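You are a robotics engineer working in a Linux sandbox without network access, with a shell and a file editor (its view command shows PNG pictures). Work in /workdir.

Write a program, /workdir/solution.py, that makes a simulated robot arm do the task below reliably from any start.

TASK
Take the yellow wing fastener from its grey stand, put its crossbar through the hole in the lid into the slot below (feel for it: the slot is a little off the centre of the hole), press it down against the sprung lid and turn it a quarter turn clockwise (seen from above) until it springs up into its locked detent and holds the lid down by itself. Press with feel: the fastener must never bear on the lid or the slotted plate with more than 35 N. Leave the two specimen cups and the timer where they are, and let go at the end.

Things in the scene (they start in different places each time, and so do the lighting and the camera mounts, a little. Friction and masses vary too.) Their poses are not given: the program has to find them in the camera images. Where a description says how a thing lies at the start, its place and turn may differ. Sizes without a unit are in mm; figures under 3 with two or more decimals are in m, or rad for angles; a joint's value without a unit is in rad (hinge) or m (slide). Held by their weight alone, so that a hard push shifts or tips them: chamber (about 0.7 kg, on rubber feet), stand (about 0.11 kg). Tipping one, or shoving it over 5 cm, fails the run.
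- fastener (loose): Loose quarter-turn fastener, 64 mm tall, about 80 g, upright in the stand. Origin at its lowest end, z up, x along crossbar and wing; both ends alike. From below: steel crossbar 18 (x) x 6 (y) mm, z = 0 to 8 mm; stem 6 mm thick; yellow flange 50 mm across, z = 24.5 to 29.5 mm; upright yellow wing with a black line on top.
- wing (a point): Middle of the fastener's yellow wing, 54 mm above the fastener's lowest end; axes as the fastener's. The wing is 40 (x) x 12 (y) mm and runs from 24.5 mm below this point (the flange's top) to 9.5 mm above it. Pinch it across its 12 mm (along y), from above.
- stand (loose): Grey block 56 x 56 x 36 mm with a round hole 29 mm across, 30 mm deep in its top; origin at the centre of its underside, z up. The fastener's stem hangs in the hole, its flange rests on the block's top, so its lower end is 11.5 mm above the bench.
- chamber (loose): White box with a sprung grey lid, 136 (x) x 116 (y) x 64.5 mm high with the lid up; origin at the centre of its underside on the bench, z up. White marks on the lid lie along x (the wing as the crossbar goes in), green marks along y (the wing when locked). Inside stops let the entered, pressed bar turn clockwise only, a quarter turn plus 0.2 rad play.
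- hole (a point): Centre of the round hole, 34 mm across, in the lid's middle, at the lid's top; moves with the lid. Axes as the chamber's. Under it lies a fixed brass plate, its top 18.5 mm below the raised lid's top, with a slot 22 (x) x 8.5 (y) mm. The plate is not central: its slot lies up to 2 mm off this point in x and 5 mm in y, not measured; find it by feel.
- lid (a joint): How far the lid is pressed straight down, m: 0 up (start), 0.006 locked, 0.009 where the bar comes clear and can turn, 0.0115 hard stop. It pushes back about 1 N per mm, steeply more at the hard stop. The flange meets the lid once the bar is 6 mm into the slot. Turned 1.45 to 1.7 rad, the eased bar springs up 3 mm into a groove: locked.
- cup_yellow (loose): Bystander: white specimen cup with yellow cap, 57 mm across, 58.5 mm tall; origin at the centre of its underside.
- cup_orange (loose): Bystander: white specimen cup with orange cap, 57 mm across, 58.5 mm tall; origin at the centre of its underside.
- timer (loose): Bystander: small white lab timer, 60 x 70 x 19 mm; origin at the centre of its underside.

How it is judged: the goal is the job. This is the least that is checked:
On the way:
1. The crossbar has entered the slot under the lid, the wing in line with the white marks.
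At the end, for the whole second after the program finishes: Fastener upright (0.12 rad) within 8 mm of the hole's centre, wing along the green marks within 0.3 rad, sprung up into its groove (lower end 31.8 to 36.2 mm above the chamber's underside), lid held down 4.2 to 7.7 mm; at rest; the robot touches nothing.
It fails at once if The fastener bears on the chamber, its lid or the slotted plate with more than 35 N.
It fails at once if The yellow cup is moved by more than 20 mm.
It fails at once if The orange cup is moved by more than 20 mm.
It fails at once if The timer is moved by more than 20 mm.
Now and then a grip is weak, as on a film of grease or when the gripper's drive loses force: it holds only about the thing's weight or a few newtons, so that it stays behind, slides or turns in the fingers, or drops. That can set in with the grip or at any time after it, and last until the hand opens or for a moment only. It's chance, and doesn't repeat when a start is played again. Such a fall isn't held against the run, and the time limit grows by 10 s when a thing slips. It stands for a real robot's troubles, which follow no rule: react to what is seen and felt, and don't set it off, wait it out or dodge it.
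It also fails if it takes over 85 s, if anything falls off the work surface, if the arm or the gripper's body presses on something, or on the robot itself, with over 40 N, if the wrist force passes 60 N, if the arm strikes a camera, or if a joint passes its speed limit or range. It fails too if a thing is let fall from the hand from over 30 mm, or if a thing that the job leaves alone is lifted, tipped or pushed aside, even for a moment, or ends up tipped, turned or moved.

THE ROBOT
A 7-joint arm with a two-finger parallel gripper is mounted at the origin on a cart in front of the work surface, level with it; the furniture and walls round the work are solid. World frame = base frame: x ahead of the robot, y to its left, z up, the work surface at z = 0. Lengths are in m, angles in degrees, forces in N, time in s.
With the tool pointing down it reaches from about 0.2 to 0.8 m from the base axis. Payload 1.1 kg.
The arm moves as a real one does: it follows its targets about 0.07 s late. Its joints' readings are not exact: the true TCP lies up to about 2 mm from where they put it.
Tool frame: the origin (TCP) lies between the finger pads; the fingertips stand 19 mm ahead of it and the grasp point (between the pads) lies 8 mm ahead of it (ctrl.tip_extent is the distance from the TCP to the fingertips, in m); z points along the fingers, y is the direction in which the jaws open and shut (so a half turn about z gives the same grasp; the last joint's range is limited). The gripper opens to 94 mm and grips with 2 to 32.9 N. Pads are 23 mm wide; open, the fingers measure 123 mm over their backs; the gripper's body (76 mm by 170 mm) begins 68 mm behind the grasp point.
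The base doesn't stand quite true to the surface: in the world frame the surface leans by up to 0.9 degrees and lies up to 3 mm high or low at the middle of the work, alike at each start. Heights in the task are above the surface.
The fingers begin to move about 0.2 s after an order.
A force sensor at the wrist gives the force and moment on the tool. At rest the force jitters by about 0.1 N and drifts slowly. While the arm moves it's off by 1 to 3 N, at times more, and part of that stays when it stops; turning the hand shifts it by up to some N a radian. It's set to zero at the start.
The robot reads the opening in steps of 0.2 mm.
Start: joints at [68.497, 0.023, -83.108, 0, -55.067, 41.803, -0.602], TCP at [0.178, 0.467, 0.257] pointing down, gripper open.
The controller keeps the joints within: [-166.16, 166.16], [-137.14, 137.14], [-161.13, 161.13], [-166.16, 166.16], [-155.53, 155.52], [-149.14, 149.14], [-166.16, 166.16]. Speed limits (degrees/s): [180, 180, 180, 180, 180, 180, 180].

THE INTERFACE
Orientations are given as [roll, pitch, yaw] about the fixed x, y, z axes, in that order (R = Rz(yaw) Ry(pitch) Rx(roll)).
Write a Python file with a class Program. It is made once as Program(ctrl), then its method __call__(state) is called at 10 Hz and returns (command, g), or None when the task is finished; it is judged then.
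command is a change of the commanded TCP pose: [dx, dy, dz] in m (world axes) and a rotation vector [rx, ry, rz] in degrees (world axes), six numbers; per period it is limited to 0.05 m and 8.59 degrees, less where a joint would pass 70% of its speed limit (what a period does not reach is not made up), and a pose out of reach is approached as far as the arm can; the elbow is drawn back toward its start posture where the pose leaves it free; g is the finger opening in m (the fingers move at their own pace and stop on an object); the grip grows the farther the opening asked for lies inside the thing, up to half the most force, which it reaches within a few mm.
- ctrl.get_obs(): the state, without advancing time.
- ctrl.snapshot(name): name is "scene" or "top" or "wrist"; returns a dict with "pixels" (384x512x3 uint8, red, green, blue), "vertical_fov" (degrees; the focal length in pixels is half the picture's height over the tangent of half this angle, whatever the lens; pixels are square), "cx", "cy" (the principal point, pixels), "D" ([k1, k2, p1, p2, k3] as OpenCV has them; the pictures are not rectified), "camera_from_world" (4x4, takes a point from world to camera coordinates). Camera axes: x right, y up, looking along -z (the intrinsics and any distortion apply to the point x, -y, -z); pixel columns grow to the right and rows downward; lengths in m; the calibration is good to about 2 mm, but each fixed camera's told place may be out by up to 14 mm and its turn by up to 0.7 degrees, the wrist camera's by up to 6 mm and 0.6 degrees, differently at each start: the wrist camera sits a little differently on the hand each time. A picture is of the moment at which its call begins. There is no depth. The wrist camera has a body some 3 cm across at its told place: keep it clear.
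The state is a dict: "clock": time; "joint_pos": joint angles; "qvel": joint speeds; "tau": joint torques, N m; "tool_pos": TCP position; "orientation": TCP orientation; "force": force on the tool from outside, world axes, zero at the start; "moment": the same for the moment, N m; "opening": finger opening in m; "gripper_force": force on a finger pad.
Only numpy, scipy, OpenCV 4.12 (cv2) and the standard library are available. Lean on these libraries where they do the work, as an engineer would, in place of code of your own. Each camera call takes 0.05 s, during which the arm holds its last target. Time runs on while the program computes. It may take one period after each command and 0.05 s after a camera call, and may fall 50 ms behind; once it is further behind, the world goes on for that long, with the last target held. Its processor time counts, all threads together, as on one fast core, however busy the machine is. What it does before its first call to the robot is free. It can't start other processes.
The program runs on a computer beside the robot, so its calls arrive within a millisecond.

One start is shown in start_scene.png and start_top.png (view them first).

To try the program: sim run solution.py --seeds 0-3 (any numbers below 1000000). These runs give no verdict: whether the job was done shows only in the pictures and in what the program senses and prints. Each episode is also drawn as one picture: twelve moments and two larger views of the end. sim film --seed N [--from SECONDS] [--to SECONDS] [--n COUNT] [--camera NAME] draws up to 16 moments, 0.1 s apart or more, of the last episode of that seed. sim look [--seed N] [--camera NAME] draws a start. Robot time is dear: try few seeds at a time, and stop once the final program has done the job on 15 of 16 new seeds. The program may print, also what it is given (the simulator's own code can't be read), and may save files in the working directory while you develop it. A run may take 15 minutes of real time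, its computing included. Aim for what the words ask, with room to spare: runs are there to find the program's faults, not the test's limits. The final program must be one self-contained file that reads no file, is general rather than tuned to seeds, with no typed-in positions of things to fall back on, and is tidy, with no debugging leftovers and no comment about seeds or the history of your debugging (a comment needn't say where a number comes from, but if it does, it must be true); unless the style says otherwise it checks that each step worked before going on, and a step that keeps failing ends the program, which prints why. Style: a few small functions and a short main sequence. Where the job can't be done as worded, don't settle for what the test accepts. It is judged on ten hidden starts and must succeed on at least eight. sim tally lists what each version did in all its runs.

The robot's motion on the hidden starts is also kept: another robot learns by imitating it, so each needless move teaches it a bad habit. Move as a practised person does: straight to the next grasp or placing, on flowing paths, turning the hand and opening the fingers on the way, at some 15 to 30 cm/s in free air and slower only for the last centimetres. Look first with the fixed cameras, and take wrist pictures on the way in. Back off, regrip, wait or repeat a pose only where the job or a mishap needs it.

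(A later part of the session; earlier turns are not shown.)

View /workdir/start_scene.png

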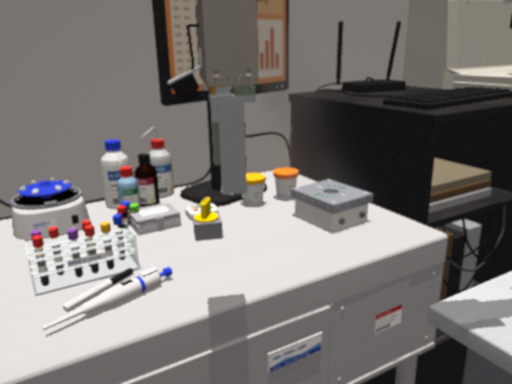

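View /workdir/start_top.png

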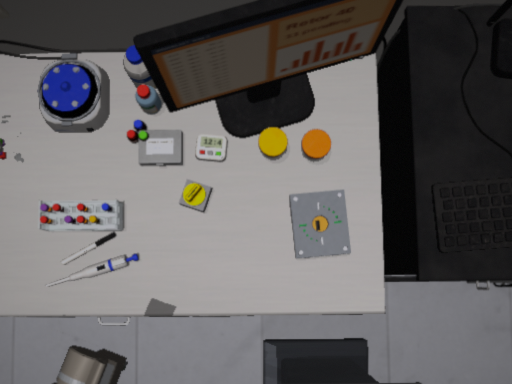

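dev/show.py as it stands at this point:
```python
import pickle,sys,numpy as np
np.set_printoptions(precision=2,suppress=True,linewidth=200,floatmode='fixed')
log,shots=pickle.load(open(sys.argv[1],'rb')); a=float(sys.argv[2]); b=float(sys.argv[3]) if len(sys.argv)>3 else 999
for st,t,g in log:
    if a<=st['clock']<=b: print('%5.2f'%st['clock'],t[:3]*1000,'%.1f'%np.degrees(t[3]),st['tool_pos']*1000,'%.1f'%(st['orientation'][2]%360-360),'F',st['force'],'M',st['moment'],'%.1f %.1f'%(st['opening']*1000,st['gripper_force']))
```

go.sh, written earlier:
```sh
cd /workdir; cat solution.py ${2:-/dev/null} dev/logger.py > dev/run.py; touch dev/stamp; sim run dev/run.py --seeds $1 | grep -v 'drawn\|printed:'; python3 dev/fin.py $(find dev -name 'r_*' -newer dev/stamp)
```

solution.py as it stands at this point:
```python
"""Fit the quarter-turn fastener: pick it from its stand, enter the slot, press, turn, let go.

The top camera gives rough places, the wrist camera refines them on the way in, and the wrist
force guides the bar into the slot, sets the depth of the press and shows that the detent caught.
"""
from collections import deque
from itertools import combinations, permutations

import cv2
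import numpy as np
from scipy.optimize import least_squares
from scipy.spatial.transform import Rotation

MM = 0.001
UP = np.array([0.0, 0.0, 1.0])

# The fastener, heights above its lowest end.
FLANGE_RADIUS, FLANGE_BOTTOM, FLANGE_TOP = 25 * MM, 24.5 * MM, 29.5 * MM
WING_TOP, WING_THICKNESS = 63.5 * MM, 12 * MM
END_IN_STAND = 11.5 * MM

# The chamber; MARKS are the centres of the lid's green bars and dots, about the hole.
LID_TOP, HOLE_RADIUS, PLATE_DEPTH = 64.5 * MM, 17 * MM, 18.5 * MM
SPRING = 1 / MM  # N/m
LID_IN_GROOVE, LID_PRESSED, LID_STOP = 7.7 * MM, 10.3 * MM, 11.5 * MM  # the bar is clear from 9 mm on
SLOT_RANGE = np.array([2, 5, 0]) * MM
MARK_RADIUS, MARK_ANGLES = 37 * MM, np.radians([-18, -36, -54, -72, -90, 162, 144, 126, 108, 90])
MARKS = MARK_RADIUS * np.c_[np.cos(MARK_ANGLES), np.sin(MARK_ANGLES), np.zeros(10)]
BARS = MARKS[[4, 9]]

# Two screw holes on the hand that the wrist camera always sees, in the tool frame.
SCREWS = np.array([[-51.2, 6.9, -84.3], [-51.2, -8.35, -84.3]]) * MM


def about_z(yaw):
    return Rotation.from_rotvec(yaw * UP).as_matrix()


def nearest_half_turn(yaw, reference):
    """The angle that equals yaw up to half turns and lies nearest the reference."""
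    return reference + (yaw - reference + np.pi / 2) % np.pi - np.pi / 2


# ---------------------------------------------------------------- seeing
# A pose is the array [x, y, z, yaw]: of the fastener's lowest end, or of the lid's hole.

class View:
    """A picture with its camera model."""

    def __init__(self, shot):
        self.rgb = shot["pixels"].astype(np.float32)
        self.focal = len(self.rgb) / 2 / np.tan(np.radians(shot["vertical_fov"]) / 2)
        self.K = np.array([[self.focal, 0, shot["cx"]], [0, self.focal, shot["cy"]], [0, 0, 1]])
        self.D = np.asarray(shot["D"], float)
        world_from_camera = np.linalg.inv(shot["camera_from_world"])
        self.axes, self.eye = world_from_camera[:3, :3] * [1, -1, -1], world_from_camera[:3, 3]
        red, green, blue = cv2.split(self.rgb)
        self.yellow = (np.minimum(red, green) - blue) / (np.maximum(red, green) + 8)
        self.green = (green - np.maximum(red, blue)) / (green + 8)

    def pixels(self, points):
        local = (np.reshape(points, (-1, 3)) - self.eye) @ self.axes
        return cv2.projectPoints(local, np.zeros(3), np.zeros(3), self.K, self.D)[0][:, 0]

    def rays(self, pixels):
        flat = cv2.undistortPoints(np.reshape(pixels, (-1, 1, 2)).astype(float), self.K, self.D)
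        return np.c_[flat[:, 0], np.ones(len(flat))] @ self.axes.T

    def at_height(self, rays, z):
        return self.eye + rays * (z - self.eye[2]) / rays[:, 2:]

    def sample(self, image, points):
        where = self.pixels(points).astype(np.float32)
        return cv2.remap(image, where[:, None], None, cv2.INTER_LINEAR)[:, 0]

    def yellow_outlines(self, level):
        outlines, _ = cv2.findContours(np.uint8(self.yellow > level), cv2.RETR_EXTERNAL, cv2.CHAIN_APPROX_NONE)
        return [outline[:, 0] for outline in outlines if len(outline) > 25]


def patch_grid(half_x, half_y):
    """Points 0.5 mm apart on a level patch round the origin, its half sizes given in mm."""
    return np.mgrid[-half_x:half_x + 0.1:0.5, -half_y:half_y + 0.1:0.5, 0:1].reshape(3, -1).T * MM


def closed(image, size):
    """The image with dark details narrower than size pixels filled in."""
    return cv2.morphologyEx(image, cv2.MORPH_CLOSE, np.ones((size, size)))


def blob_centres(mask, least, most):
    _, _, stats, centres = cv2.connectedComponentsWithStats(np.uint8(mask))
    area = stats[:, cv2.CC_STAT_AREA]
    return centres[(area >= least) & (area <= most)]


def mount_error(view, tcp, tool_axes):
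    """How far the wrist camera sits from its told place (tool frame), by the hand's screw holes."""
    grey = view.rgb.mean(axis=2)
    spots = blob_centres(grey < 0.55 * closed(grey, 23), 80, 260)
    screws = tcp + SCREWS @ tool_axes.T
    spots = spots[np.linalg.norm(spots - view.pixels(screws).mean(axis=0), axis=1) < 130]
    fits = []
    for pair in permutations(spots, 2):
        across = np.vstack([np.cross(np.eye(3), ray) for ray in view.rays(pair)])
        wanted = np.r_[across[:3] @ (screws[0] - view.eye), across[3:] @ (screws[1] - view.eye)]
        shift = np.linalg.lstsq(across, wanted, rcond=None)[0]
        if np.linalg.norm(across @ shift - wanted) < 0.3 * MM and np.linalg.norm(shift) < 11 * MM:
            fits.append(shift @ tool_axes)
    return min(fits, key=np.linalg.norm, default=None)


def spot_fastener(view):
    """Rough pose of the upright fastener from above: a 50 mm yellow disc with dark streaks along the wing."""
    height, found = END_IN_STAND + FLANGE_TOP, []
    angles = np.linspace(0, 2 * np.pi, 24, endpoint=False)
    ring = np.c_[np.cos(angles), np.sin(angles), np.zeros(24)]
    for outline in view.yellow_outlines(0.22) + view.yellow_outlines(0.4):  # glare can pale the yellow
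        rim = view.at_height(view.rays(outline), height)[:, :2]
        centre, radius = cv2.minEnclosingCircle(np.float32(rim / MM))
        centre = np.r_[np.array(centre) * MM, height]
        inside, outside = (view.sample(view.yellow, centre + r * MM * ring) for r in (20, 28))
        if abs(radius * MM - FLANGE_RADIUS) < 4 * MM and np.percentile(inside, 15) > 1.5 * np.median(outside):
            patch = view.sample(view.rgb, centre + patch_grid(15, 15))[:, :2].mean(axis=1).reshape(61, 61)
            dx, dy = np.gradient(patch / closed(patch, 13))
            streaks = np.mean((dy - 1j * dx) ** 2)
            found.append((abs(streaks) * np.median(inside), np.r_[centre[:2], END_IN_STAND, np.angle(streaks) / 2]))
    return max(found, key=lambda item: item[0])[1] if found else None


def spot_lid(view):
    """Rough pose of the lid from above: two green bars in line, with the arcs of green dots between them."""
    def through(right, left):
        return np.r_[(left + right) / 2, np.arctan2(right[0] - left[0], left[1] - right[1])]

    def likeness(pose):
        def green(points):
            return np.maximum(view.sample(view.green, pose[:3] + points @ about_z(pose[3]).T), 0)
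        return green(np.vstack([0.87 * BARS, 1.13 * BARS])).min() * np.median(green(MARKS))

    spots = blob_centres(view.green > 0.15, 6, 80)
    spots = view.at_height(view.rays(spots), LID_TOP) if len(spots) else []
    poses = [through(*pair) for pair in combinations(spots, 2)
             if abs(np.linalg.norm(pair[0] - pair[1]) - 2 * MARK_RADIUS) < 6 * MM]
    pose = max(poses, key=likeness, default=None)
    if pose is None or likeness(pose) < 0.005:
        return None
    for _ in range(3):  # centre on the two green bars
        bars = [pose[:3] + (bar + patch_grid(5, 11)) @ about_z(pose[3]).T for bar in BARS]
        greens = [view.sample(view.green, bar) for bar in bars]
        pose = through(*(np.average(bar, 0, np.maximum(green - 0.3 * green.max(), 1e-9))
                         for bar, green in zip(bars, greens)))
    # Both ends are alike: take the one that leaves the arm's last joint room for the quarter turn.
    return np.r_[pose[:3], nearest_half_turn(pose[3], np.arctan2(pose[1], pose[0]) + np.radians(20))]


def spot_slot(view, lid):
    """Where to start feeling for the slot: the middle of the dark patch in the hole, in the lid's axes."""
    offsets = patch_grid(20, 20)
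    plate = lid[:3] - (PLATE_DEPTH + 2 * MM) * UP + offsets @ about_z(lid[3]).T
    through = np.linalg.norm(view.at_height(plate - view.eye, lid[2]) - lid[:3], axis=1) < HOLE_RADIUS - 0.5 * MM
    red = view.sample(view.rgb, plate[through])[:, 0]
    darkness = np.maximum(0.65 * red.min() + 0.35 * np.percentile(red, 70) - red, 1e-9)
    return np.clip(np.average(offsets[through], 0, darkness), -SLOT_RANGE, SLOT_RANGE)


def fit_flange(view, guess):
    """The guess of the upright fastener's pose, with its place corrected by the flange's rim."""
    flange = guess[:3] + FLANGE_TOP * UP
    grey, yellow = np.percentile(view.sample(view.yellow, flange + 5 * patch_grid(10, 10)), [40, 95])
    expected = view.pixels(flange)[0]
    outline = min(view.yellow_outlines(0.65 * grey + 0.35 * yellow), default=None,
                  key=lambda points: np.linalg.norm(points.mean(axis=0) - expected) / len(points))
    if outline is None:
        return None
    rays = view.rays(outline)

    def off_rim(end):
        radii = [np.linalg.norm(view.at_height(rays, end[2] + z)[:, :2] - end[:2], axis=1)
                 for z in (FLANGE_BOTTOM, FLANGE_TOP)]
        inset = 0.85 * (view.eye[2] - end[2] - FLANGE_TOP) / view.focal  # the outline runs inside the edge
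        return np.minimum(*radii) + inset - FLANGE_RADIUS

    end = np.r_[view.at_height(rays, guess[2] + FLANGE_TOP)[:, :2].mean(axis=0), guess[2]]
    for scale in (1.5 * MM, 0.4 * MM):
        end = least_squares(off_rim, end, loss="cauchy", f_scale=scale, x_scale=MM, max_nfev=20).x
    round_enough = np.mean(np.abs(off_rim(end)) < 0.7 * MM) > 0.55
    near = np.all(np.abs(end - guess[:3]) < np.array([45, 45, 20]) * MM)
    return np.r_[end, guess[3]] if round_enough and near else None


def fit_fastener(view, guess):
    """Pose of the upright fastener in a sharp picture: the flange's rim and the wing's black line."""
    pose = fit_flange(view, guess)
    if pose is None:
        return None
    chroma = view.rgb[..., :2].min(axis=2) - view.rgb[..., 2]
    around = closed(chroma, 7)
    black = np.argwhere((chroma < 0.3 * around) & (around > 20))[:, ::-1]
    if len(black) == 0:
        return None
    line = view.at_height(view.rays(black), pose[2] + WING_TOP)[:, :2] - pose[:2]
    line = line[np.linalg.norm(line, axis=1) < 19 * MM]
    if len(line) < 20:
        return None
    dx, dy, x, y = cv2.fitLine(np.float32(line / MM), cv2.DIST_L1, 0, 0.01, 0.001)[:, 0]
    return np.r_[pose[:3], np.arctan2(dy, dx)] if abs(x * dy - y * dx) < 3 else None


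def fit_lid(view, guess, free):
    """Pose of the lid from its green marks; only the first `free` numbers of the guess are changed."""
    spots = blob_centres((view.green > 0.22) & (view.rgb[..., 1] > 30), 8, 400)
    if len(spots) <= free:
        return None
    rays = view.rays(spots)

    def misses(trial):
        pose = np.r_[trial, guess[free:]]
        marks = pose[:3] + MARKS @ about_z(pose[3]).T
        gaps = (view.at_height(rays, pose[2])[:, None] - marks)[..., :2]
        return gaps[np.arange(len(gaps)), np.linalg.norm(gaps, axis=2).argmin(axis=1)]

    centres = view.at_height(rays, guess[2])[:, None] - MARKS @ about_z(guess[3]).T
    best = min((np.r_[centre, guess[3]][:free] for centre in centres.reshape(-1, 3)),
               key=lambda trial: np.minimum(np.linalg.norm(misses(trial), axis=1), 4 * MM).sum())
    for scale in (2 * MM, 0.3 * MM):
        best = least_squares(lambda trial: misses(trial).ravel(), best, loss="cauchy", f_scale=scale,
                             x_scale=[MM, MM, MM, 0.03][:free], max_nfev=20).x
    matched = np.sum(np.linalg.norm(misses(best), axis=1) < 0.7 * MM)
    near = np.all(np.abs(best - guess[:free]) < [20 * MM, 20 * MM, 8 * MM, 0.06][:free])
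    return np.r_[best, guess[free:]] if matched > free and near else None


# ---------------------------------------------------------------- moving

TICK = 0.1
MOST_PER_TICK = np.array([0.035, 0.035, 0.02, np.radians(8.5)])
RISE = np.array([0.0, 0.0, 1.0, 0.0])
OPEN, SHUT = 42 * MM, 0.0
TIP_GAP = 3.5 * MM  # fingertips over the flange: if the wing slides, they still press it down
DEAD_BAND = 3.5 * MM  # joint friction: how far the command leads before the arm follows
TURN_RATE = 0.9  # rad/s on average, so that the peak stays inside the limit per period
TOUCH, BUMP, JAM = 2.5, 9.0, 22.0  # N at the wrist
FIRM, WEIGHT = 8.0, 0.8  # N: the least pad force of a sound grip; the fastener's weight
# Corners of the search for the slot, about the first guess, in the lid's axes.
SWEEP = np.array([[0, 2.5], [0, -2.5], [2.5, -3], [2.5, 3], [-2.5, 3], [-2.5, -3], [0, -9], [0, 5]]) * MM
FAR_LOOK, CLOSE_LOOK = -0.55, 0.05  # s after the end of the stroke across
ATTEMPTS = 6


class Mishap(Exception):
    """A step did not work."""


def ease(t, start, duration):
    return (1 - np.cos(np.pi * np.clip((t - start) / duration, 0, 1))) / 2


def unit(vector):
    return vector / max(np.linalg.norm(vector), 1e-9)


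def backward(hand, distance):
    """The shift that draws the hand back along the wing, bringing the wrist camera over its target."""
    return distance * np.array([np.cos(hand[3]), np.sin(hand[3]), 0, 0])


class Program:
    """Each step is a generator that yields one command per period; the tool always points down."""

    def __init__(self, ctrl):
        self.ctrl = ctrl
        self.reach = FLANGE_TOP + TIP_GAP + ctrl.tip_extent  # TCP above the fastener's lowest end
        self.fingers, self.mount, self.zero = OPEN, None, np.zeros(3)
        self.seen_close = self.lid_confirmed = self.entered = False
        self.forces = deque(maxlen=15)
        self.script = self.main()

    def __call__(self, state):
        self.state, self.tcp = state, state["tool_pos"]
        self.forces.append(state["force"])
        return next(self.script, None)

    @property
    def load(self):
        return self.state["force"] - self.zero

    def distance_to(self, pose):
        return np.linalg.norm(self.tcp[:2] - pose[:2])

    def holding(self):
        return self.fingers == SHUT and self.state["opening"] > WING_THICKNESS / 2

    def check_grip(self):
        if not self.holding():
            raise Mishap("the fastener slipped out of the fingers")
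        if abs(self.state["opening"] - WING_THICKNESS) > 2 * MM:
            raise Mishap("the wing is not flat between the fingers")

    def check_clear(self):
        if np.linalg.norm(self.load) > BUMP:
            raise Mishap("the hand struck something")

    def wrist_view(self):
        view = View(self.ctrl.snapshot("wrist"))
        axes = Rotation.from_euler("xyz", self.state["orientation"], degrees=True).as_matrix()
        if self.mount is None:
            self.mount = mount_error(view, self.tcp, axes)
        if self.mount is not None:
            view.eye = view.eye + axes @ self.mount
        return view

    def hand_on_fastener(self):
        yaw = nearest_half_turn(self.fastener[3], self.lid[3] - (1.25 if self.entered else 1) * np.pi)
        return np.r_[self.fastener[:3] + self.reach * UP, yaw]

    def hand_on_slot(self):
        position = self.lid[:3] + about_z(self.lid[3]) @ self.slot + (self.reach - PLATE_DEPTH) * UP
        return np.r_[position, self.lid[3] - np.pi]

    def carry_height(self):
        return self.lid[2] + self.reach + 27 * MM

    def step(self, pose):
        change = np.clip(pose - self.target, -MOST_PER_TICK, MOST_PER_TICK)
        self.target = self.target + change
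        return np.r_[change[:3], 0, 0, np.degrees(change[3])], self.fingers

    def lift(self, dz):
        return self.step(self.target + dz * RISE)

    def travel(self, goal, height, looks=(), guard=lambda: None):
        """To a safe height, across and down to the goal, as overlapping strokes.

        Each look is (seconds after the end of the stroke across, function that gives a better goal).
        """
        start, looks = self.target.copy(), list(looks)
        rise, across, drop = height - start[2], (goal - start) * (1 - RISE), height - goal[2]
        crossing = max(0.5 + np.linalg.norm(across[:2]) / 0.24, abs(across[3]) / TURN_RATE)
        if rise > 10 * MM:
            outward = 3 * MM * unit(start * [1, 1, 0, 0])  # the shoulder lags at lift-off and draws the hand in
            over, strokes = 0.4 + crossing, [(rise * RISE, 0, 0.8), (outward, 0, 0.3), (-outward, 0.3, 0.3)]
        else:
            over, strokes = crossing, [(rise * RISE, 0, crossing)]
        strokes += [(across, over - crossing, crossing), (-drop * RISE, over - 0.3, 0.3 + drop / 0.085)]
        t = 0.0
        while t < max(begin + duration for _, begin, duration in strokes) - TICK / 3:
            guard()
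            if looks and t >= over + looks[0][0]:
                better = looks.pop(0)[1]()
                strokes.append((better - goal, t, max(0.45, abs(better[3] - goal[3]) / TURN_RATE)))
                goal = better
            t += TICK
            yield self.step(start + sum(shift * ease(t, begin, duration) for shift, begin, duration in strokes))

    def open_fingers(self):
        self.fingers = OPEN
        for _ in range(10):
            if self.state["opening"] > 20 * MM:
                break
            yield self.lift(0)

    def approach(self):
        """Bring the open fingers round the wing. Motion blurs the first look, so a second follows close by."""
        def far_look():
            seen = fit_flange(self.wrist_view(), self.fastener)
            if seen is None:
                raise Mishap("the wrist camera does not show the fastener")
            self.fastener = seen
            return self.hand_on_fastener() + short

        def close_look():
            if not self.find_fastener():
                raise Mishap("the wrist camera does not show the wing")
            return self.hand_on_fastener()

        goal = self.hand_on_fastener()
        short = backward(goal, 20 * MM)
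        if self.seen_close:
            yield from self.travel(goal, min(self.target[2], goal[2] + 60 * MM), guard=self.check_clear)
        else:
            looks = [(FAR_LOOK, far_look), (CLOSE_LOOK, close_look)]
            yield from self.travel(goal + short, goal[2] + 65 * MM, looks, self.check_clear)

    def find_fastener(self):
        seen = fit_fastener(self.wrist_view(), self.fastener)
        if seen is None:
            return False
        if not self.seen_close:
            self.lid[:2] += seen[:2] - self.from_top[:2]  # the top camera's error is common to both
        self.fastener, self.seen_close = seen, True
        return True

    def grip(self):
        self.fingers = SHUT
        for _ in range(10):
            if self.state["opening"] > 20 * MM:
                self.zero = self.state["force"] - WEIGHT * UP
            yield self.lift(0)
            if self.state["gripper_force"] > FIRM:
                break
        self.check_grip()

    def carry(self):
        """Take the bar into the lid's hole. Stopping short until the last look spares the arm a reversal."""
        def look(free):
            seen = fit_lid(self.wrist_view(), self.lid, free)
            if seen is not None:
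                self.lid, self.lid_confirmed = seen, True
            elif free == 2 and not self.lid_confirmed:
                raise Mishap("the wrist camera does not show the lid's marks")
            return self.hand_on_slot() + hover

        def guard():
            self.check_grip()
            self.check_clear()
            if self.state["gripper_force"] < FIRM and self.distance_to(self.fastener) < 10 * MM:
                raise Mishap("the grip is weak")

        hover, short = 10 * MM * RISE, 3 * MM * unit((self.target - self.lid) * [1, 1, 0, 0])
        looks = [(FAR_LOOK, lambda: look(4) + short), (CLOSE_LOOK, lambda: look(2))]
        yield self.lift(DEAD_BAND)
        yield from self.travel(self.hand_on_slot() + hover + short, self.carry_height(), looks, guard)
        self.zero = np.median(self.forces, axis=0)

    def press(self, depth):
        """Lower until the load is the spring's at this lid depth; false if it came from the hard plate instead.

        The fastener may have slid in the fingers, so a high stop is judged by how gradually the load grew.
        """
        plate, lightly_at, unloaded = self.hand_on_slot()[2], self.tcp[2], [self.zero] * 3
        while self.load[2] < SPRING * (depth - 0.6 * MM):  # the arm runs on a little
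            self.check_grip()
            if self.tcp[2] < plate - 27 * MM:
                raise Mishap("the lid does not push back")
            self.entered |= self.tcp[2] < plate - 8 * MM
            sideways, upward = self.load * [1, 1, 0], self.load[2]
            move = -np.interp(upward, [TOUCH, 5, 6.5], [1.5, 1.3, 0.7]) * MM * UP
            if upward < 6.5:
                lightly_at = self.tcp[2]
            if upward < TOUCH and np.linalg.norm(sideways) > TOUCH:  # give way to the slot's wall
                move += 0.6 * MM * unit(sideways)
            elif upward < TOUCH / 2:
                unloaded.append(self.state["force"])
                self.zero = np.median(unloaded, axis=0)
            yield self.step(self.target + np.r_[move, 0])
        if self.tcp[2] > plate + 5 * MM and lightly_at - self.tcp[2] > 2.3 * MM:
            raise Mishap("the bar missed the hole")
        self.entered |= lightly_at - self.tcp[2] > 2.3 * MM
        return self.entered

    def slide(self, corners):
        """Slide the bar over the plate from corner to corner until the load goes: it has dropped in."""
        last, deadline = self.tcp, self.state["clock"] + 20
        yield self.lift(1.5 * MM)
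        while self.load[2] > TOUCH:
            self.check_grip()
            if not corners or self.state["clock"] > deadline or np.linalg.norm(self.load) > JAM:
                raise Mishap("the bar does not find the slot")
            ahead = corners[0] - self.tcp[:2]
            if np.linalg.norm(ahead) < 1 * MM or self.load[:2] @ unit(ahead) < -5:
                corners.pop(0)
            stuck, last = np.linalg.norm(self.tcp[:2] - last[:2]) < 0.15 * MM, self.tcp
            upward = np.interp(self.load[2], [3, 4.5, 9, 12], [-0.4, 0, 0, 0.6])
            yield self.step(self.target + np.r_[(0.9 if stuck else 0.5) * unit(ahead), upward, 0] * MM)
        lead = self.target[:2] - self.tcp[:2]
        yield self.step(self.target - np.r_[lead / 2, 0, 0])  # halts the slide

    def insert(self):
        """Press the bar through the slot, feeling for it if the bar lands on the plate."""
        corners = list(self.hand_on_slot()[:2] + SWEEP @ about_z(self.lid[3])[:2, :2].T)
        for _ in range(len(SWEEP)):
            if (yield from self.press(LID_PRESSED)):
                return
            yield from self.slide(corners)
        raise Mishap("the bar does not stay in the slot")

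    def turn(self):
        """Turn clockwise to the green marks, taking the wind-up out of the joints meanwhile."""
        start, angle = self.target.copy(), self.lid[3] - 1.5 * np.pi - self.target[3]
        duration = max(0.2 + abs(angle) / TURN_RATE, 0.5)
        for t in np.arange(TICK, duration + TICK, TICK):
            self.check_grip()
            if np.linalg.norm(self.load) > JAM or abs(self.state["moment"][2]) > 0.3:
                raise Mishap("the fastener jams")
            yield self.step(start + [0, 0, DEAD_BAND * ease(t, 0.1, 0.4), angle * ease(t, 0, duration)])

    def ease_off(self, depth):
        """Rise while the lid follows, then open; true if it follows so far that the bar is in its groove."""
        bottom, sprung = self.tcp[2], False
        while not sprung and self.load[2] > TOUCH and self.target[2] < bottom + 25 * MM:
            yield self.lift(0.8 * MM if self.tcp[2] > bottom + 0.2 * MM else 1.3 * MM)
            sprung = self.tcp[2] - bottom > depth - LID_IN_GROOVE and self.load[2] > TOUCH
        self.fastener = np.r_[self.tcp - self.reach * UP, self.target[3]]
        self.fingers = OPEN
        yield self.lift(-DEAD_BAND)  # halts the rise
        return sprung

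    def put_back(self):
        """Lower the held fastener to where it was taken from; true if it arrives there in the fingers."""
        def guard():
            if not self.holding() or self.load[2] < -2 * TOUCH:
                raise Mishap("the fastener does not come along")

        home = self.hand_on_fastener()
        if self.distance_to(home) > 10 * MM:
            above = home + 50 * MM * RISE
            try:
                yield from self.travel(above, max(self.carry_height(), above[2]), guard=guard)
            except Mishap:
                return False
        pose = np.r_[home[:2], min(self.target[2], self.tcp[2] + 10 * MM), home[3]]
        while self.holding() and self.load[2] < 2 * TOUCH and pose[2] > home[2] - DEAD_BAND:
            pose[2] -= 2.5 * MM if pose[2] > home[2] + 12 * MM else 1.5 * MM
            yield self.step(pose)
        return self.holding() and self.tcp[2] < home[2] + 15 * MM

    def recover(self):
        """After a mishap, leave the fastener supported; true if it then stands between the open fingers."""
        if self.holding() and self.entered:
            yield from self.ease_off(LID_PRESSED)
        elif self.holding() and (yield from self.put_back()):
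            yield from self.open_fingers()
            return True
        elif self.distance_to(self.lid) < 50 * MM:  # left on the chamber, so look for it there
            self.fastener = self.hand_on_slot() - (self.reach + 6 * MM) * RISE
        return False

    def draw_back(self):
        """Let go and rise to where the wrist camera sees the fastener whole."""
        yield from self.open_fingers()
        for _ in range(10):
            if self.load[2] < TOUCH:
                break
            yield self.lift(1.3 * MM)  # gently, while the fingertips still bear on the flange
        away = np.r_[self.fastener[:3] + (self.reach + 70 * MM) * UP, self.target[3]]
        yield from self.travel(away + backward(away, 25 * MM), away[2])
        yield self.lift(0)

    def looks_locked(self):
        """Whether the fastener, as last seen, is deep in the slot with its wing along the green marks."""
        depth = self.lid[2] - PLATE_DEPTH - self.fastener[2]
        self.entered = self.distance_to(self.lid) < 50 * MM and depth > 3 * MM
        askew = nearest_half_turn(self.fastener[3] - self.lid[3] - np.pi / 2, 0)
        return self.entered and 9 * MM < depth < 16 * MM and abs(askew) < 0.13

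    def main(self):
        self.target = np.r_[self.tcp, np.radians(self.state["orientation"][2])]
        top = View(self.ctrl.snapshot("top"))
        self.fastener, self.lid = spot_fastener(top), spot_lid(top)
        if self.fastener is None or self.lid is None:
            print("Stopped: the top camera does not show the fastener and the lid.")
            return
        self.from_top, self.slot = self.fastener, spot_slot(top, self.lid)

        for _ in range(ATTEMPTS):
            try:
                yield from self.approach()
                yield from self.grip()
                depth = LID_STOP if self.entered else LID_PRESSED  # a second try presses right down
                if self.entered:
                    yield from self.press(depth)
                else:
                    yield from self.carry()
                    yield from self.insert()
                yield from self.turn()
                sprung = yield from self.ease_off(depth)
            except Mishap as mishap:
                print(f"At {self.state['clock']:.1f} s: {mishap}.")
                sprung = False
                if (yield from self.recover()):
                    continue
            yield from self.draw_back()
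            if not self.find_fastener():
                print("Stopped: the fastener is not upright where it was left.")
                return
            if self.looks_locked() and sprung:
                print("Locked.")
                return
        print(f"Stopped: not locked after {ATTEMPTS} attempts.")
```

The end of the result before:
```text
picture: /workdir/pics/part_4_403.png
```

```bash
cd /workdir && cp solution.py dev/solution_v19.py && python3 - <<'E'
s=open('solution.py').read()
def rep(a,b):
    global s
    assert s.count(a)==1,a
    s=s.replace(a,b)
rep('''    def open_fingers(self):
        self.fingers = OPEN
        for _ in range(10):
            if self.state["opening"] > 20 * MM:
                break
            yield self.lift(0)
''','''    def let_go(self):
        self.fingers = OPEN
        for _ in range(10):
            if self.state["opening"] > 20 * MM:
                break
            yield self.lift(0)
        for _ in range(10):
            if self.load[2] < TOUCH:
                break
            yield self.lift(1.3 * MM)  # gently, while the fingertips still bear on the flange
''')
rep('''        yield from self.open_fingers()
        for _ in range(10):
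            if self.load[2] < TOUCH:
                break
            yield self.lift(1.3 * MM)  # gently, while the fingertips still bear on the flange
        away''','''        yield from self.let_go()
        away''')
rep("            yield from self.open_fingers()\n            return True","            yield from self.let_go()\n            return True")
rep('''            if self.state["opening"] > 20 * MM:
                self.zero =''','''            if self.state["opening"] > 20 * MM and self.state["gripper_force"] < 0.1:  # touching nothing
                self.zero =''')
rep('''            pose[2] -= 2.5 * MM if pose[2] > home[2] + 12 * MM else 1.5 * MM
''','''            if max(pose[2], self.tcp[2]) < home[2] + 5 * MM:  # the arm runs on a little
                break
            pose[2] -= 2.5 * MM if pose[2] > home[2] + 12 * MM else 1.5 * MM
''')
open('solution.py','w').write(s)
E
grep -n open_fingers solution.py; ls dev/*.py; head -30 dev/inj*.py | head -120
python3 - <<'E'
import pickle,glob,numpy as np
for f in ['dev/r_73391.pkl','dev/r_92832.pkl']:
    log,_=pickle.load(open('/workdir/'+f,'rb'))
    print(max(st['gripper_force'] for st,t,g in log if st['clock']<3.3))
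E
```

```text
dev/ba.py
dev/blur.py
dev/cal.py
dev/cal2.py
dev/fin.py
dev/fly.py
dev/geo.py
dev/inj.py
dev/inj2.py
dev/inj_slot.py
dev/logger.py
dev/m.py
dev/m2.py
dev/m3.py
dev/m4.py
dev/ortho.py
dev/rim.py
dev/run.py
dev/scr.py
dev/shots.py
dev/show.py
dev/snap.py
dev/solution_v19.py
dev/topall.py
dev/topd.py
dev/tv.py
dev/tv2.py
dev/v1.py
dev/vision.py
dev/wall.py
==> dev/inj.py <==
CASES={15486:('drop',24),54916:('slot',(0,2.5)),2222:('drop',14),76619:('slot',(-3,-2.5))}

_P=Program
class Program(_P):
    k=None; t0=None; done=False; over=None; shift=np.zeros(2)
    def __call__(s,st):
        if s.k is None:
            s.k=CASES[int(s.ctrl.c.snapshot('top')['camera_from_world'][0,3]*1e6)%1000] if 0 else None
        r=_P.__call__(s,st)
        if r is None: return r
        if s.fingers==OPEN and s.over is not None: s.over=None
        if s.over is not None: r=(r[0],s.over); s.n=getattr(s,'n',0)+1; s.over=None if s.n>=(2 if s.case()[1]==24 else 1) else s.over
        return r
    def case(s): return CASES[int(s.ctrl.shots[0][2]['pixels'].sum()%100000)]
    def turn(s):
        c=s.case(); first=not s.done; s.done=True
        for i,r in enumerate(_P.turn(s)):
            if first and c[0]=='x' and i<8:
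                d=np.r_[about_z(s.lid[3])[:,0]*c[1]*MM/8,0,0,0]; r=(r[0]+d,r[1])
            if first and c[0]=='turnweak' and i==c[1]: s.over=0.0165
            if first and c[0]=='short' and i==c[1]: return
            yield r
    def carry(s):
        c=s.case()
        for i,r in enumerate(_P.carry(s)):
            if not s.done and c[0]=='drop' and i==c[1]: s.over=.0125; s.done=True
            yield r
_spot=spot_slot
def spot_slot(v,l):
    c=CASES[int(v.rgb.astype(np.uint64).sum()%100000)]

==> dev/inj2.py <==

_P=Program
class Program(_P):
    k=None; t0=None; done=False; over=None; shift=np.zeros(2)
    def __call__(s,st):
        if s.k is None:
            s.k=CASES[int(s.ctrl.c.snapshot('top')['camera_from_world'][0,3]*1e6)%1000] if 0 else None
        r=_P.__call__(s,st)
        if r is None: return r
        if s.fingers==OPEN and s.over is not None: s.over=None
        if s.over is not None: r=(r[0],s.over); s.n=getattr(s,'n',0)+1; s.over=None if s.n>=2 else s.over
        return r
    def case(s): return CASES[int(s.ctrl.shots[0][2]['pixels'].sum()%100000)]
    def turn(s):
        c=s.case(); first=not s.done; s.done=True
        for i,r in enumerate(_P.turn(s)):
            if first and c[0]=='x' and i<8:
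                d=np.r_[about_z(s.lid[3])[:,0]*c[1]*MM/8,0,0,0]; r=(r[0]+d,r[1])
            if first and c[0]=='turnweak' and i==c[1]: s.over=0.0165
            if first and c[0]=='short' and i==c[1]: return
            yield r
    def carry(s):
        c=s.case()
        for i,r in enumerate(_P.carry(s)):
            if not s.done and c[0]=='drop' and i==c[1]: s.over=.0135; s.done=True
            yield r

==> dev/inj_slot.py <==

_spot=spot_slot
def spot_slot(v,l):
    k={54916:(0,2.5),76619:(0,-2.5),15486:(3.2,0),63029:(-3,-2.5)}[int(v.rgb.astype(np.uint64).sum()%100000)]
    print('inject',k); return _spot(v,l)+np.r_[k,0]*MM
0.0
0.0
```

```bash
cd /workdir && cat > dev/inj3.py <<'E'

_P=Program
class Program(_P):
    done=False
    def carry(s):
        k={73391:2,87268:3,92832:6}[int(s.ctrl.shots[0][2]['pixels'].sum()%100000)]
        g=_P.carry(s); i=0
        while True:
            if not s.done and i==k: s.state=dict(s.state,gripper_force=5.0); s.done=True
            r=next(g,None)
            if r is None: return
            i+=1
            yield r
E
bash dev/go.sh 400,403,406 dev/inj3.py; python3 dev/show.py dev/r_73391.pkl 3.2 6;  python3 dev/show.py dev/r_87268.pkl 3.2 6.5; python3 dev/show.py dev/r_92832.pkl 3.2 8.5
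```

```text
seed 400: ran (18.25 s)
  peaks (forces smoothed over 0.04 s; joint_speed as a share of its limit): {'wrist_N': 9.53, 'joint_speed': 0.41}
    At 4.0 s: the grip is weak.
    Locked.
    /workdir/dev/r_92832.pkl
seed 403: ran (15.75 s)
  peaks (forces smoothed over 0.04 s; joint_speed as a share of its limit): {'wrist_N': 10.63, 'joint_speed': 0.41}
    At 3.5 s: the grip is weak.
    Locked.
    /workdir/dev/r_73391.pkl
seed 406: ran (22.1 s)
  peaks (forces smoothed over 0.04 s; joint_speed as a share of its limit): {'wrist_N': 10.88, 'joint_speed': 0.41}
    At 3.6 s: the grip is weak.
    Locked.
    /workdir/dev/r_87268.pkl
3 run
dev/r_73391.pkl slot [1.52 3.75] lid moved [-2.46 -0.74 -5.58 -0.02] fastener vs slot [ -1.82   0.74  33.45 -90.33]
dev/r_92832.pkl slot [-0.82  3.06] lid moved [-0.78  0.11 -6.2  -0.12] fastener vs slot [ 0.03  0.74 33.17 89.41]
dev/r_87268.pkl slot [2.   4.29] lid moved [-4.78  0.86 -5.46  0.73] fastener vs slot [-6.83  1.   33.9  89.61]
 3.25 [554.21 422.06  58.35] -178.0 [555.38 422.60  60.15] -178.1 F [ 0.54 -0.16 -0.19] M [-0.00 -0.01  0.00] 29.3 0.0
 3.35 [554.21 422.06  61.85] -178.0 [555.44 422.65  60.22] -178.1 F [ 0.18 -0.76  0.65] M [-0.12 -0.01 -0.00] 11.9 16.4
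 3.45 [554.81 422.51  64.95] -178.0 [555.49 422.68  60.21] -178.1 F [0.69 0.13 1.49] M [-0.02 -0.06  0.00] 11.9 16.4
 3.55 [554.21 422.06  63.45] -178.0 [555.09 422.38  60.50] -178.1 F [ 0.40  0.27 -1.67] M [ 0.01 -0.03 -0.01] 11.9 16.4
 3.65 [554.21 422.06  61.95] -178.0 [554.86 422.22  61.70] -178.1 F [ 0.22  0.30 -1.04] M [ 0.04 -0.04  0.01] 11.9 16.4
 3.75 [554.21 422.06  61.95] -178.0 [554.56 421.99  61.58] -178.1 F [ 0.15  0.44 -1.14] M [ 0.04  0.00 -0.00] 11.9 16.4
 3.85 [554.21 422.06  61.95] -178.0 [554.56 421.97  61.60] -178.1 F [-0.00  0.41 -0.91] M [ 0.03  0.00 -0.01] 11.9 16.4
 3.95 [554.21 422.06  61.95] -178.0 [554.65 422.07  61.54] -178.1 F [ 0.38  0.25 -1.22] M [ 0.03 -0.01 -0.01] 11.9 16.4
 4.05 [554.21 422.06  61.95] -178.0 [554.56 421.98  61.55] -178.1 F [ 0.02  0.19 -0.22] M [0.01 0.02 0.01] 24.6 0.0
 4.15 [554.21 422.06  61.95] -178.0 [554.75 422.14  61.57] -178.1 F [ 0.21  0.25 -0.28] M [ 0.03 -0.01 -0.00] 39.2 0.0
 4.25 [554.21 422.06  61.25] -178.0 [554.53 421.96  61.47] -178.1 F [ 0.27  0.28 -0.17] M [ 0.03 -0.01 -0.00] 41.6 0.0
 4.35 [554.21 422.06  59.68] -178.0 [554.61 422.02  61.45] -178.1 F [ 0.38  0.59 -0.52] M [ 0.03  0.00 -0.01] 42.0 0.0
 4.45 [554.21 422.06  58.48] -178.0 [554.91 422.24  61.47] -178.1 F [ 0.37  0.23 -0.21] M [ 0.03 -0.01  0.00] 42.0 0.0
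 4.55 [554.21 422.06  58.35] -178.0 [555.29 422.52  61.46] -178.1 F [ 0.40  0.22 -0.15] M [ 0.01 -0.00  0.00] 42.0 0.0
 4.65 [554.21 422.06  58.35] -178.0 [555.50 422.71  61.48] -178.1 F [ 0.09  0.42 -0.05] M [ 0.02 -0.01 -0.01] 42.0 0.0
 4.75 [554.21 422.06  58.35] -178.0 [555.56 422.76  61.48] -178.1 F [ 0.24  0.43 -0.10] M [ 0.02 -0.01 -0.01] 42.0 0.0
 4.85 [554.21 422.06  58.35] -178.0 [555.18 422.44  60.91] -178.1 F [0.62 0.40 0.23] M [ 0.02 -0.01 -0.00] 42.0 0.0
 4.95 [554.21 422.06  58.35] -178.0 [554.71 422.12  60.27] -178.1 F [ 0.04  0.34 -0.22] M [ 0.02  0.01 -0.01] 29.3 0.0
 5.05 [554.21 422.06  61.85] -178.0 [554.59 422.01  60.12] -178.1 F [-0.22  0.14  0.48] M [-0.06  0.06  0.01] 11.9 16.4
 5.15 [554.81 422.51  64.95] -178.0 [554.59 422.02  60.08] -178.1 F [-0.06  0.52  1.02] M [ 0.02  0.03 -0.01] 11.9 16.4
 5.25 [556.00 423.42  73.80] -178.0 [554.15 421.69  60.15] -178.1 F [ 0.47  0.48 -0.31] M [ 0.03 -0.05  0.01] 11.9 16.4
 5.35 [556.60 423.87  87.05] -178.0 [553.07 420.87  62.84] -178.1 F [ 1.02  0.37 -1.38] M [ 0.01 -0.01 -0.01] 11.9 16.4
 5.45 [556.00 423.42 102.67] -178.0 [554.73 422.11  74.55] -178.1 F [ 0.72 -0.71 -0.93] M [ 0.00 -0.03  0.01] 11.9 16.4
 5.55 [554.11 420.08 118.30] -177.9 [556.37 423.31  91.57] -178.1 F [-0.83 -0.07 -1.04] M [ 0.03 -0.04  0.00] 11.9 16.4
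 5.65 [551.44 412.42 131.54] -177.5 [555.75 422.86 109.16] -178.0 F [ 1.27 -0.00 -1.32] M [ 0.04 -0.04  0.01] 11.9 16.4
 5.75 [548.07 400.73 140.39] -176.9 [552.72 420.59 125.72] -177.5 F [ 0.47 -0.32 -1.66] M [0.01 0.00 0.01] 11.9 16.4
 5.85 [543.54 384.98 143.50] -176.1 [550.97 414.76 141.76] -176.9 F [ 0.52  0.88 -0.87] M [ 0.07 -0.04 -0.01] 11.9 16.4
 5.95 [538.01 365.78 143.50] -175.1 [546.90 401.61 149.46] -176.1 F [ 1.11  0.28 -0.51] M [ 0.05 -0.03 -0.01] 11.9 16.4
 3.25 [569.59 420.57  59.95] -187.6 [570.73 421.05  61.74] -187.7 F [ 0.02 -0.40  0.28] M [0.02 0.01 0.00] 29.3 0.0
 3.35 [569.59 420.57  63.45] -187.6 [570.72 421.01  61.67] -187.7 F [-0.42 -1.53  1.95] M [-0.16  0.08 -0.01] 11.9 16.4
 3.45 [570.19 421.02  66.50] -187.6 [570.78 421.06  61.65] -187.7 F [ 0.48 -0.09  2.84] M [-0.01 -0.05  0.01] 11.9 16.4
 3.55 [571.40 421.91  75.17] -187.6 [570.25 420.72  61.65] -187.7 F [0.52 0.45 1.15] M [ 0.06 -0.12  0.01] 11.9 16.4
 3.65 [569.59 420.57  70.98] -187.6 [568.26 419.26  63.48] -187.7 F [ 0.78 -1.27 -2.42] M [-0.00  0.07  0.02] 11.9 16.4
 3.75 [569.59 420.57  69.48] -187.6 [569.54 420.18  68.14] -187.7 F [-0.35 -0.32 -0.43] M [ 0.03 -0.00 -0.00] 11.9 16.4
 3.85 [569.59 420.57  67.98] -187.6 [570.55 420.92  69.43] -187.7 F [ 0.26 -0.05 -0.78] M [ 0.01  0.00 -0.01] 11.9 16.4
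 3.95 [569.59 420.57  66.48] -187.6 [571.12 421.33  69.72] -187.7 F [ 0.10  0.01 -0.87] M [0.01 0.01 0.00] 11.9 16.4
 4.05 [569.59 420.57  64.98] -187.6 [570.54 420.90  68.29] -187.7 F [ 0.30 -0.48 -1.05] M [0.01 0.03 0.02] 11.9 16.4
 4.15 [569.59 420.57  63.48] -187.6 [569.99 420.51  66.84] -187.7 F [ 0.19 -0.60 -1.20] M [0.03 0.02 0.00] 11.9 16.4
 4.25 [569.59 420.57  61.98] -187.6 [569.70 420.31  65.78] -187.7 F [ 0.33 -0.88 -1.31] M [0.02 0.01 0.01] 11.9 16.4
 4.35 [569.59 420.57  60.48] -187.6 [569.66 420.25  65.36] -187.7 F [-0.22 -0.79  3.08] M [-0.08  0.21  0.02] 11.9 16.5
 4.45 [569.59 420.57  60.48] -187.6 [569.77 420.35  65.27] -187.7 F [-1.29 -1.75  7.31] M [-0.29  0.56  0.03] 11.9 16.5
 4.55 [569.59 420.57  60.48] -187.6 [570.01 420.53  65.27] -187.7 F [-1.81 -1.69  8.84] M [-0.32  0.68  0.04] 11.9 16.5
 4.65 [569.59 420.57  60.48] -187.6 [570.00 420.53  65.25] -187.7 F [-1.91 -1.77  9.02] M [-0.35  0.70  0.03] 11.9 16.5
 4.75 [569.59 420.57  60.48] -187.6 [570.60 420.95  64.25] -187.7 F [ 0.29 -0.50 -0.03] M [0.01 0.02 0.02] 24.6 0.0
 4.85 [569.59 420.57  60.48] -187.6 [570.38 420.77  63.95] -187.7 F [ 0.28 -0.36  0.13] M [0.01 0.01 0.02] 39.2 0.0
 4.95 [569.59 420.57  60.35] -187.6 [570.36 420.77  63.93] -187.7 F [ 0.25 -0.50  0.11] M [0.01 0.03 0.00] 41.6 0.0
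 5.05 [569.59 420.57  60.08] -187.6 [570.64 420.97  64.03] -187.7 F [ 0.22 -0.58  0.34] M [0.01 0.01 0.00] 42.0 0.0
 5.15 [569.59 420.57  59.93] -187.6 [570.49 420.87  63.15] -187.7 F [ 0.27 -0.34 -0.18] M [0.02 0.01 0.03] 42.0 0.0
 5.25 [569.59 420.57  59.93] -187.6 [570.20 420.65  61.85] -187.7 F [ 0.67 -0.23  0.40] M [0.00 0.02 0.02] 42.0 0.0
 5.35 [569.59 420.57  59.93] -187.6 [570.19 420.64  61.13] -187.7 F [ 0.51 -0.26  0.41] M [0.01 0.01 0.03] 42.0 0.0
 5.45 [569.59 420.57  59.93] -187.6 [570.14 420.61  60.87] -187.7 F [ 0.59 -0.53  0.22] M [0.01 0.02 0.03] 42.0 0.0
 5.55 [569.59 420.57  59.93] -187.6 [570.12 420.61  60.78] -187.7 F [ 0.54 -0.40  0.40] M [0.02 0.02 0.03] 29.3 0.0
 5.65 [569.59 420.57  63.43] -187.6 [570.12 420.62  60.79] -187.7 F [ 0.19 -0.77  1.53] M [-0.09  0.11  0.01] 11.9 16.4
 5.75 [570.19 421.02  66.48] -187.6 [570.15 420.63  60.78] -187.7 F [ 0.67 -0.13  2.20] M [0.04 0.04 0.03] 11.9 16.4
 5.85 [571.40 421.91  75.16] -187.6 [569.68 420.26  60.75] -187.7 F [0.55 0.06 0.99] M [ 0.07 -0.07  0.03] 11.9 16.4
 5.95 [572.00 422.36  88.15] -187.6 [568.53 419.47  63.21] -187.7 F [-0.10 -0.62 -1.16] M [0.01 0.04 0.01] 11.9 16.4
 6.05 [571.40 421.91 103.47] -187.6 [569.73 420.32  72.47] -187.7 F [ 0.00 -0.37 -1.15] M [0.03 0.00 0.00] 11.9 16.4
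 6.15 [569.69 418.81 118.79] -187.6 [570.94 421.19  88.43] -187.7 F [ 1.66 -0.30 -0.95] M [0.05 0.01 0.01] 11.9 16.4
 6.25 [567.57 411.79 131.77] -187.4 [570.86 421.12 107.30] -187.6 F [ 1.27 -0.93 -0.87] M [ 0.03 -0.02 -0.01] 11.9 16.4
 6.35 [565.09 401.03 140.45] -187.2 [568.27 419.28 124.68] -187.3 F [-0.53 -0.47 -0.76] M [0.01 0.02 0.00] 11.9 16.4
 6.45 [561.71 386.37 143.50] -186.8 [566.86 414.68 141.00] -186.9 F [ 1.52  0.61 -0.68] M [ 0.11 -0.01  0.02] 11.9 16.4
 3.25 [541.18 435.80  60.33] -198.2 [541.93 435.82  61.12] -198.3 F [-1.00 -0.56 -0.07] M [0.01 0.02 0.00] 29.3 0.0
 3.35 [541.18 435.80  63.83] -198.2 [542.04 435.93  61.31] -198.3 F [-1.81 -1.18  1.82] M [-0.14  0.15 -0.00] 11.9 16.4
 3.45 [541.76 436.27  66.86] -198.2 [542.34 436.16  61.63] -198.3 F [-0.81 -0.51 -1.33] M [0.01 0.02 0.00] 11.9 16.4
 3.55 [542.93 437.21  75.49] -198.2 [543.03 436.71  63.44] -198.3 F [-0.22 -0.17 -1.40] M [ 0.01  0.01 -0.01] 11.9 16.4
 3.65 [543.51 437.68  88.42] -198.2 [542.70 436.46  67.34] -198.3 F [-0.43  0.01 -1.58] M [ 0.01  0.03 -0.01] 11.9 16.4
 3.75 [542.93 437.21 103.66] -198.2 [543.01 436.71  75.73] -198.3 F [-0.13  0.05 -0.28] M [0.01 0.02 0.01] 11.9 16.4
 3.85 [541.53 433.68 118.91] -198.1 [543.56 437.10  90.91] -198.3 F [-1.45 -0.03 -0.51] M [0.02 0.01 0.01] 11.9 16.4
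 3.95 [541.18 435.80 116.32] -198.2 [543.00 436.66 108.82] -198.3 F [-0.98 -0.73 -0.47] M [0.02 0.01 0.01] 11.9 16.4
 4.05 [541.18 435.80 113.82] -198.2 [542.59 436.35 121.79] -198.2 F [-1.29 -0.33  0.46] M [ 0.04 -0.03 -0.01] 11.9 16.4
 4.15 [541.18 435.80 111.32] -198.2 [542.75 436.46 122.19] -198.2 F [-1.07 -0.55 -0.42] M [ 0.01  0.02 -0.01] 11.9 16.4
 4.25 [541.18 435.80 108.82] -198.2 [543.02 436.68 121.94] -198.2 F [-1.46 -1.07 -0.92] M [-0.01  0.05  0.01] 11.9 16.4
 4.35 [541.18 435.80 106.32] -198.2 [543.12 436.76 118.56] -198.2 F [-0.74 -1.36 -0.37] M [ 0.01  0.01 -0.01] 11.9 16.4
 4.45 [541.18 435.80 103.82] -198.2 [542.36 436.18 112.71] -198.3 F [-1.10 -0.61 -1.38] M [0.00 0.02 0.00] 11.9 16.4
 4.55 [541.18 435.80 101.32] -198.2 [541.89 435.77 107.94] -198.3 F [-0.44 -0.38 -0.25] M [0.01 0.01 0.00] 11.9 16.4
 4.65 [541.18 435.80  98.82] -198.2 [541.76 435.69 104.45] -198.3 F [-0.56 -0.08 -1.39] M [0.01 0.02 0.02] 11.9 16.4
 4.75 [541.18 435.80  96.32] -198.2 [541.75 435.69 101.58] -198.3 F [-0.97 -0.97 -1.19] M [0.00 0.02 0.00] 11.9 16.4
 4.85 [541.18 435.80  93.82] -198.2 [541.74 435.69  98.89] -198.3 F [-0.92  0.28 -0.99] M [0.01 0.02 0.01] 11.9 16.4
 4.95 [541.18 435.80  91.32] -198.2 [541.74 435.68  96.28] -198.3 F [-1.04 -0.18 -0.25] M [0.01 0.01 0.00] 11.9 16.4
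 5.05 [541.18 435.80  88.82] -198.2 [541.73 435.68  93.70] -198.3 F [-1.07  0.44 -0.31] M [0.02 0.01 0.00] 11.9 16.4
 5.15 [541.18 435.80  86.32] -198.2 [541.74 435.70  91.19] -198.3 F [-1.65 -0.28 -0.85] M [0.01 0.02 0.00] 11.9 16.4
 5.25 [541.18 435.80  83.82] -198.2 [541.74 435.67  88.65] -198.3 F [-1.74 -0.40 -1.09] M [0.00 0.01 0.00] 11.9 16.4
 5.35 [541.18 435.80  81.32] -198.2 [541.72 435.67  86.12] -198.3 F [-1.24 -0.45 -0.84] M [ 0.01  0.02 -0.02] 11.9 16.4
 5.45 [541.18 435.80  78.82] -198.2 [541.75 435.70  83.64] -198.3 F [-1.16 -0.34 -0.44] M [0.00 0.01 0.01] 11.9 16.4
 5.55 [541.18 435.80  76.32] -198.2 [541.74 435.70  81.13] -198.3 F [-1.47 -0.67 -0.49] M [0.01 0.01 0.00] 11.9 16.4
 5.65 [541.18 435.80  73.82] -198.2 [541.75 435.69  78.64] -198.3 F [-0.95 -0.19 -1.60] M [ 0.00  0.02 -0.00] 11.9 16.4
 5.75 [541.18 435.80  71.32] -198.2 [541.76 435.70  76.14] -198.3 F [-0.94 -0.03 -0.92] M [0.02 0.02 0.01] 11.9 16.4
 5.85 [541.18 435.80  69.82] -198.2 [541.76 435.68  73.64] -198.3 F [-1.67 -0.73 -1.04] M [ 0.01  0.01 -0.00] 11.9 16.4
 5.95 [541.18 435.80  68.32] -198.2 [541.67 435.62  71.36] -198.3 F [-1.02 -0.37 -0.73] M [ 0.01 -0.00  0.01] 11.9 16.4
 6.05 [541.18 435.80  66.82] -198.2 [541.71 435.65  69.91] -198.3 F [-0.58 -0.35 -0.33] M [0.00 0.01 0.00] 11.9 16.4
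 6.15 [541.18 435.80  65.32] -198.2 [541.79 435.72  68.59] -198.3 F [-1.09 -0.12 -0.87] M [0.00 0.02 0.01] 11.9 16.4
 6.25 [541.18 435.80  63.82] -198.2 [541.59 435.95  67.12] -198.2 F [-1.55 -0.51 -0.70] M [0.01 0.02 0.00] 11.9 16.4
 6.35 [541.18 435.80  62.32] -198.2 [541.16 436.45  65.57] -198.2 F [-1.20 -0.31 -0.83] M [0.01 0.02 0.01] 11.9 16.4
 6.45 [541.18 435.80  62.32] -198.2 [541.08 436.56  64.06] -198.2 F [-1.03 -0.16 -0.82] M [-0.00  0.01  0.00] 11.9 16.4
 6.55 [541.18 435.80  62.32] -198.2 [540.95 436.41  62.87] -198.2 F [-1.19 -0.05 -1.23] M [0.00 0.01 0.00] 11.9 16.4
 6.65 [541.18 435.80  62.32] -198.2 [540.98 436.46  62.82] -198.2 F [-1.34 -0.32 -0.89] M [0.01 0.02 0.01] 11.9 16.4
 6.75 [541.18 435.80  62.32] -198.2 [541.02 436.48  62.90] -198.2 F [-1.17 -0.11  0.07] M [0.01 0.01 0.01] 24.6 0.0
 6.85 [541.18 435.80  62.32] -198.2 [541.00 436.45  62.86] -198.2 F [-1.26 -0.04 -0.20] M [0.00 0.02 0.01] 39.2 0.0
 6.95 [541.18 435.80  61.88] -198.2 [540.99 436.47  62.86] -198.2 F [-1.26 -0.22 -0.06] M [0.01 0.03 0.01] 41.6 0.0
 7.05 [541.18 435.80  60.96] -198.2 [541.18 436.62  62.88] -198.2 F [-1.20 -0.00  0.17] M [0.01 0.01 0.01] 42.0 0.0
 7.15 [541.18 435.80  60.35] -198.2 [541.31 436.73  62.87] -198.2 F [-1.23 -0.21  0.22] M [0.01 0.01 0.01] 42.0 0.0
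 7.25 [541.18 435.80  60.35] -198.2 [541.45 436.86  62.59] -198.2 F [-1.13 -0.24  0.40] M [0.00 0.01 0.00] 42.0 0.0
 7.35 [541.18 435.80  60.35] -198.2 [541.39 436.78  61.78] -198.2 F [-0.76 -0.17  0.43] M [0.01 0.00 0.00] 42.0 0.0
 7.45 [541.18 435.80  60.35] -198.2 [541.35 436.75  61.55] -198.2 F [-0.96 -0.19  0.22] M [0.01 0.01 0.00] 42.0 0.0
 7.55 [541.18 435.80  60.35] -198.2 [541.37 436.76  61.54] -198.2 F [-0.82 -0.33  0.14] M [ 0.01  0.01 -0.00] 29.3 0.0
 7.65 [541.18 435.80  63.85] -198.2 [541.11 436.54  61.21] -198.2 F [-0.93 -0.64  2.87] M [-0.17  0.12 -0.02] 11.9 16.4
 7.75 [541.76 436.27  66.88] -198.2 [541.14 436.57  61.21] -198.2 F [-0.70  0.09  3.48] M [-0.05  0.07 -0.01] 11.9 16.4
 7.85 [542.93 437.21  75.52] -198.2 [540.69 436.21  61.19] -198.2 F [-0.34 -0.10  2.08] M [ 0.07 -0.11  0.01] 11.9 16.4
 7.95 [543.51 437.68  88.44] -198.2 [539.34 435.16  63.14] -198.2 F [-1.21 -0.69 -1.89] M [-0.01  0.04 -0.00] 11.9 16.4
 8.05 [542.93 437.21 103.68] -198.2 [540.33 435.95  72.28] -198.2 F [-0.73  0.41 -1.12] M [ 0.01  0.03 -0.00] 11.9 16.4
 8.15 [541.53 433.68 118.92] -198.1 [541.84 437.14  88.83] -198.2 F [-1.00  0.41 -1.63] M [0.01 0.01 0.00] 11.9 16.4
 8.25 [540.27 425.54 131.84] -197.6 [541.80 437.13 107.72] -198.2 F [-0.70  0.35 -0.38] M [ 0.04 -0.02  0.00] 11.9 16.4
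 8.35 [539.18 413.11 140.47] -196.9 [539.68 434.46 124.89] -197.7 F [-1.35  0.68 -1.43] M [0.02 0.07 0.00] 11.9 16.4
 8.45 [537.72 396.46 143.50] -196.0 [540.66 426.90 141.07] -197.1 F [-0.29 -0.98 -0.79] M [ 0.08 -0.01  0.01] 11.9 16.4
```

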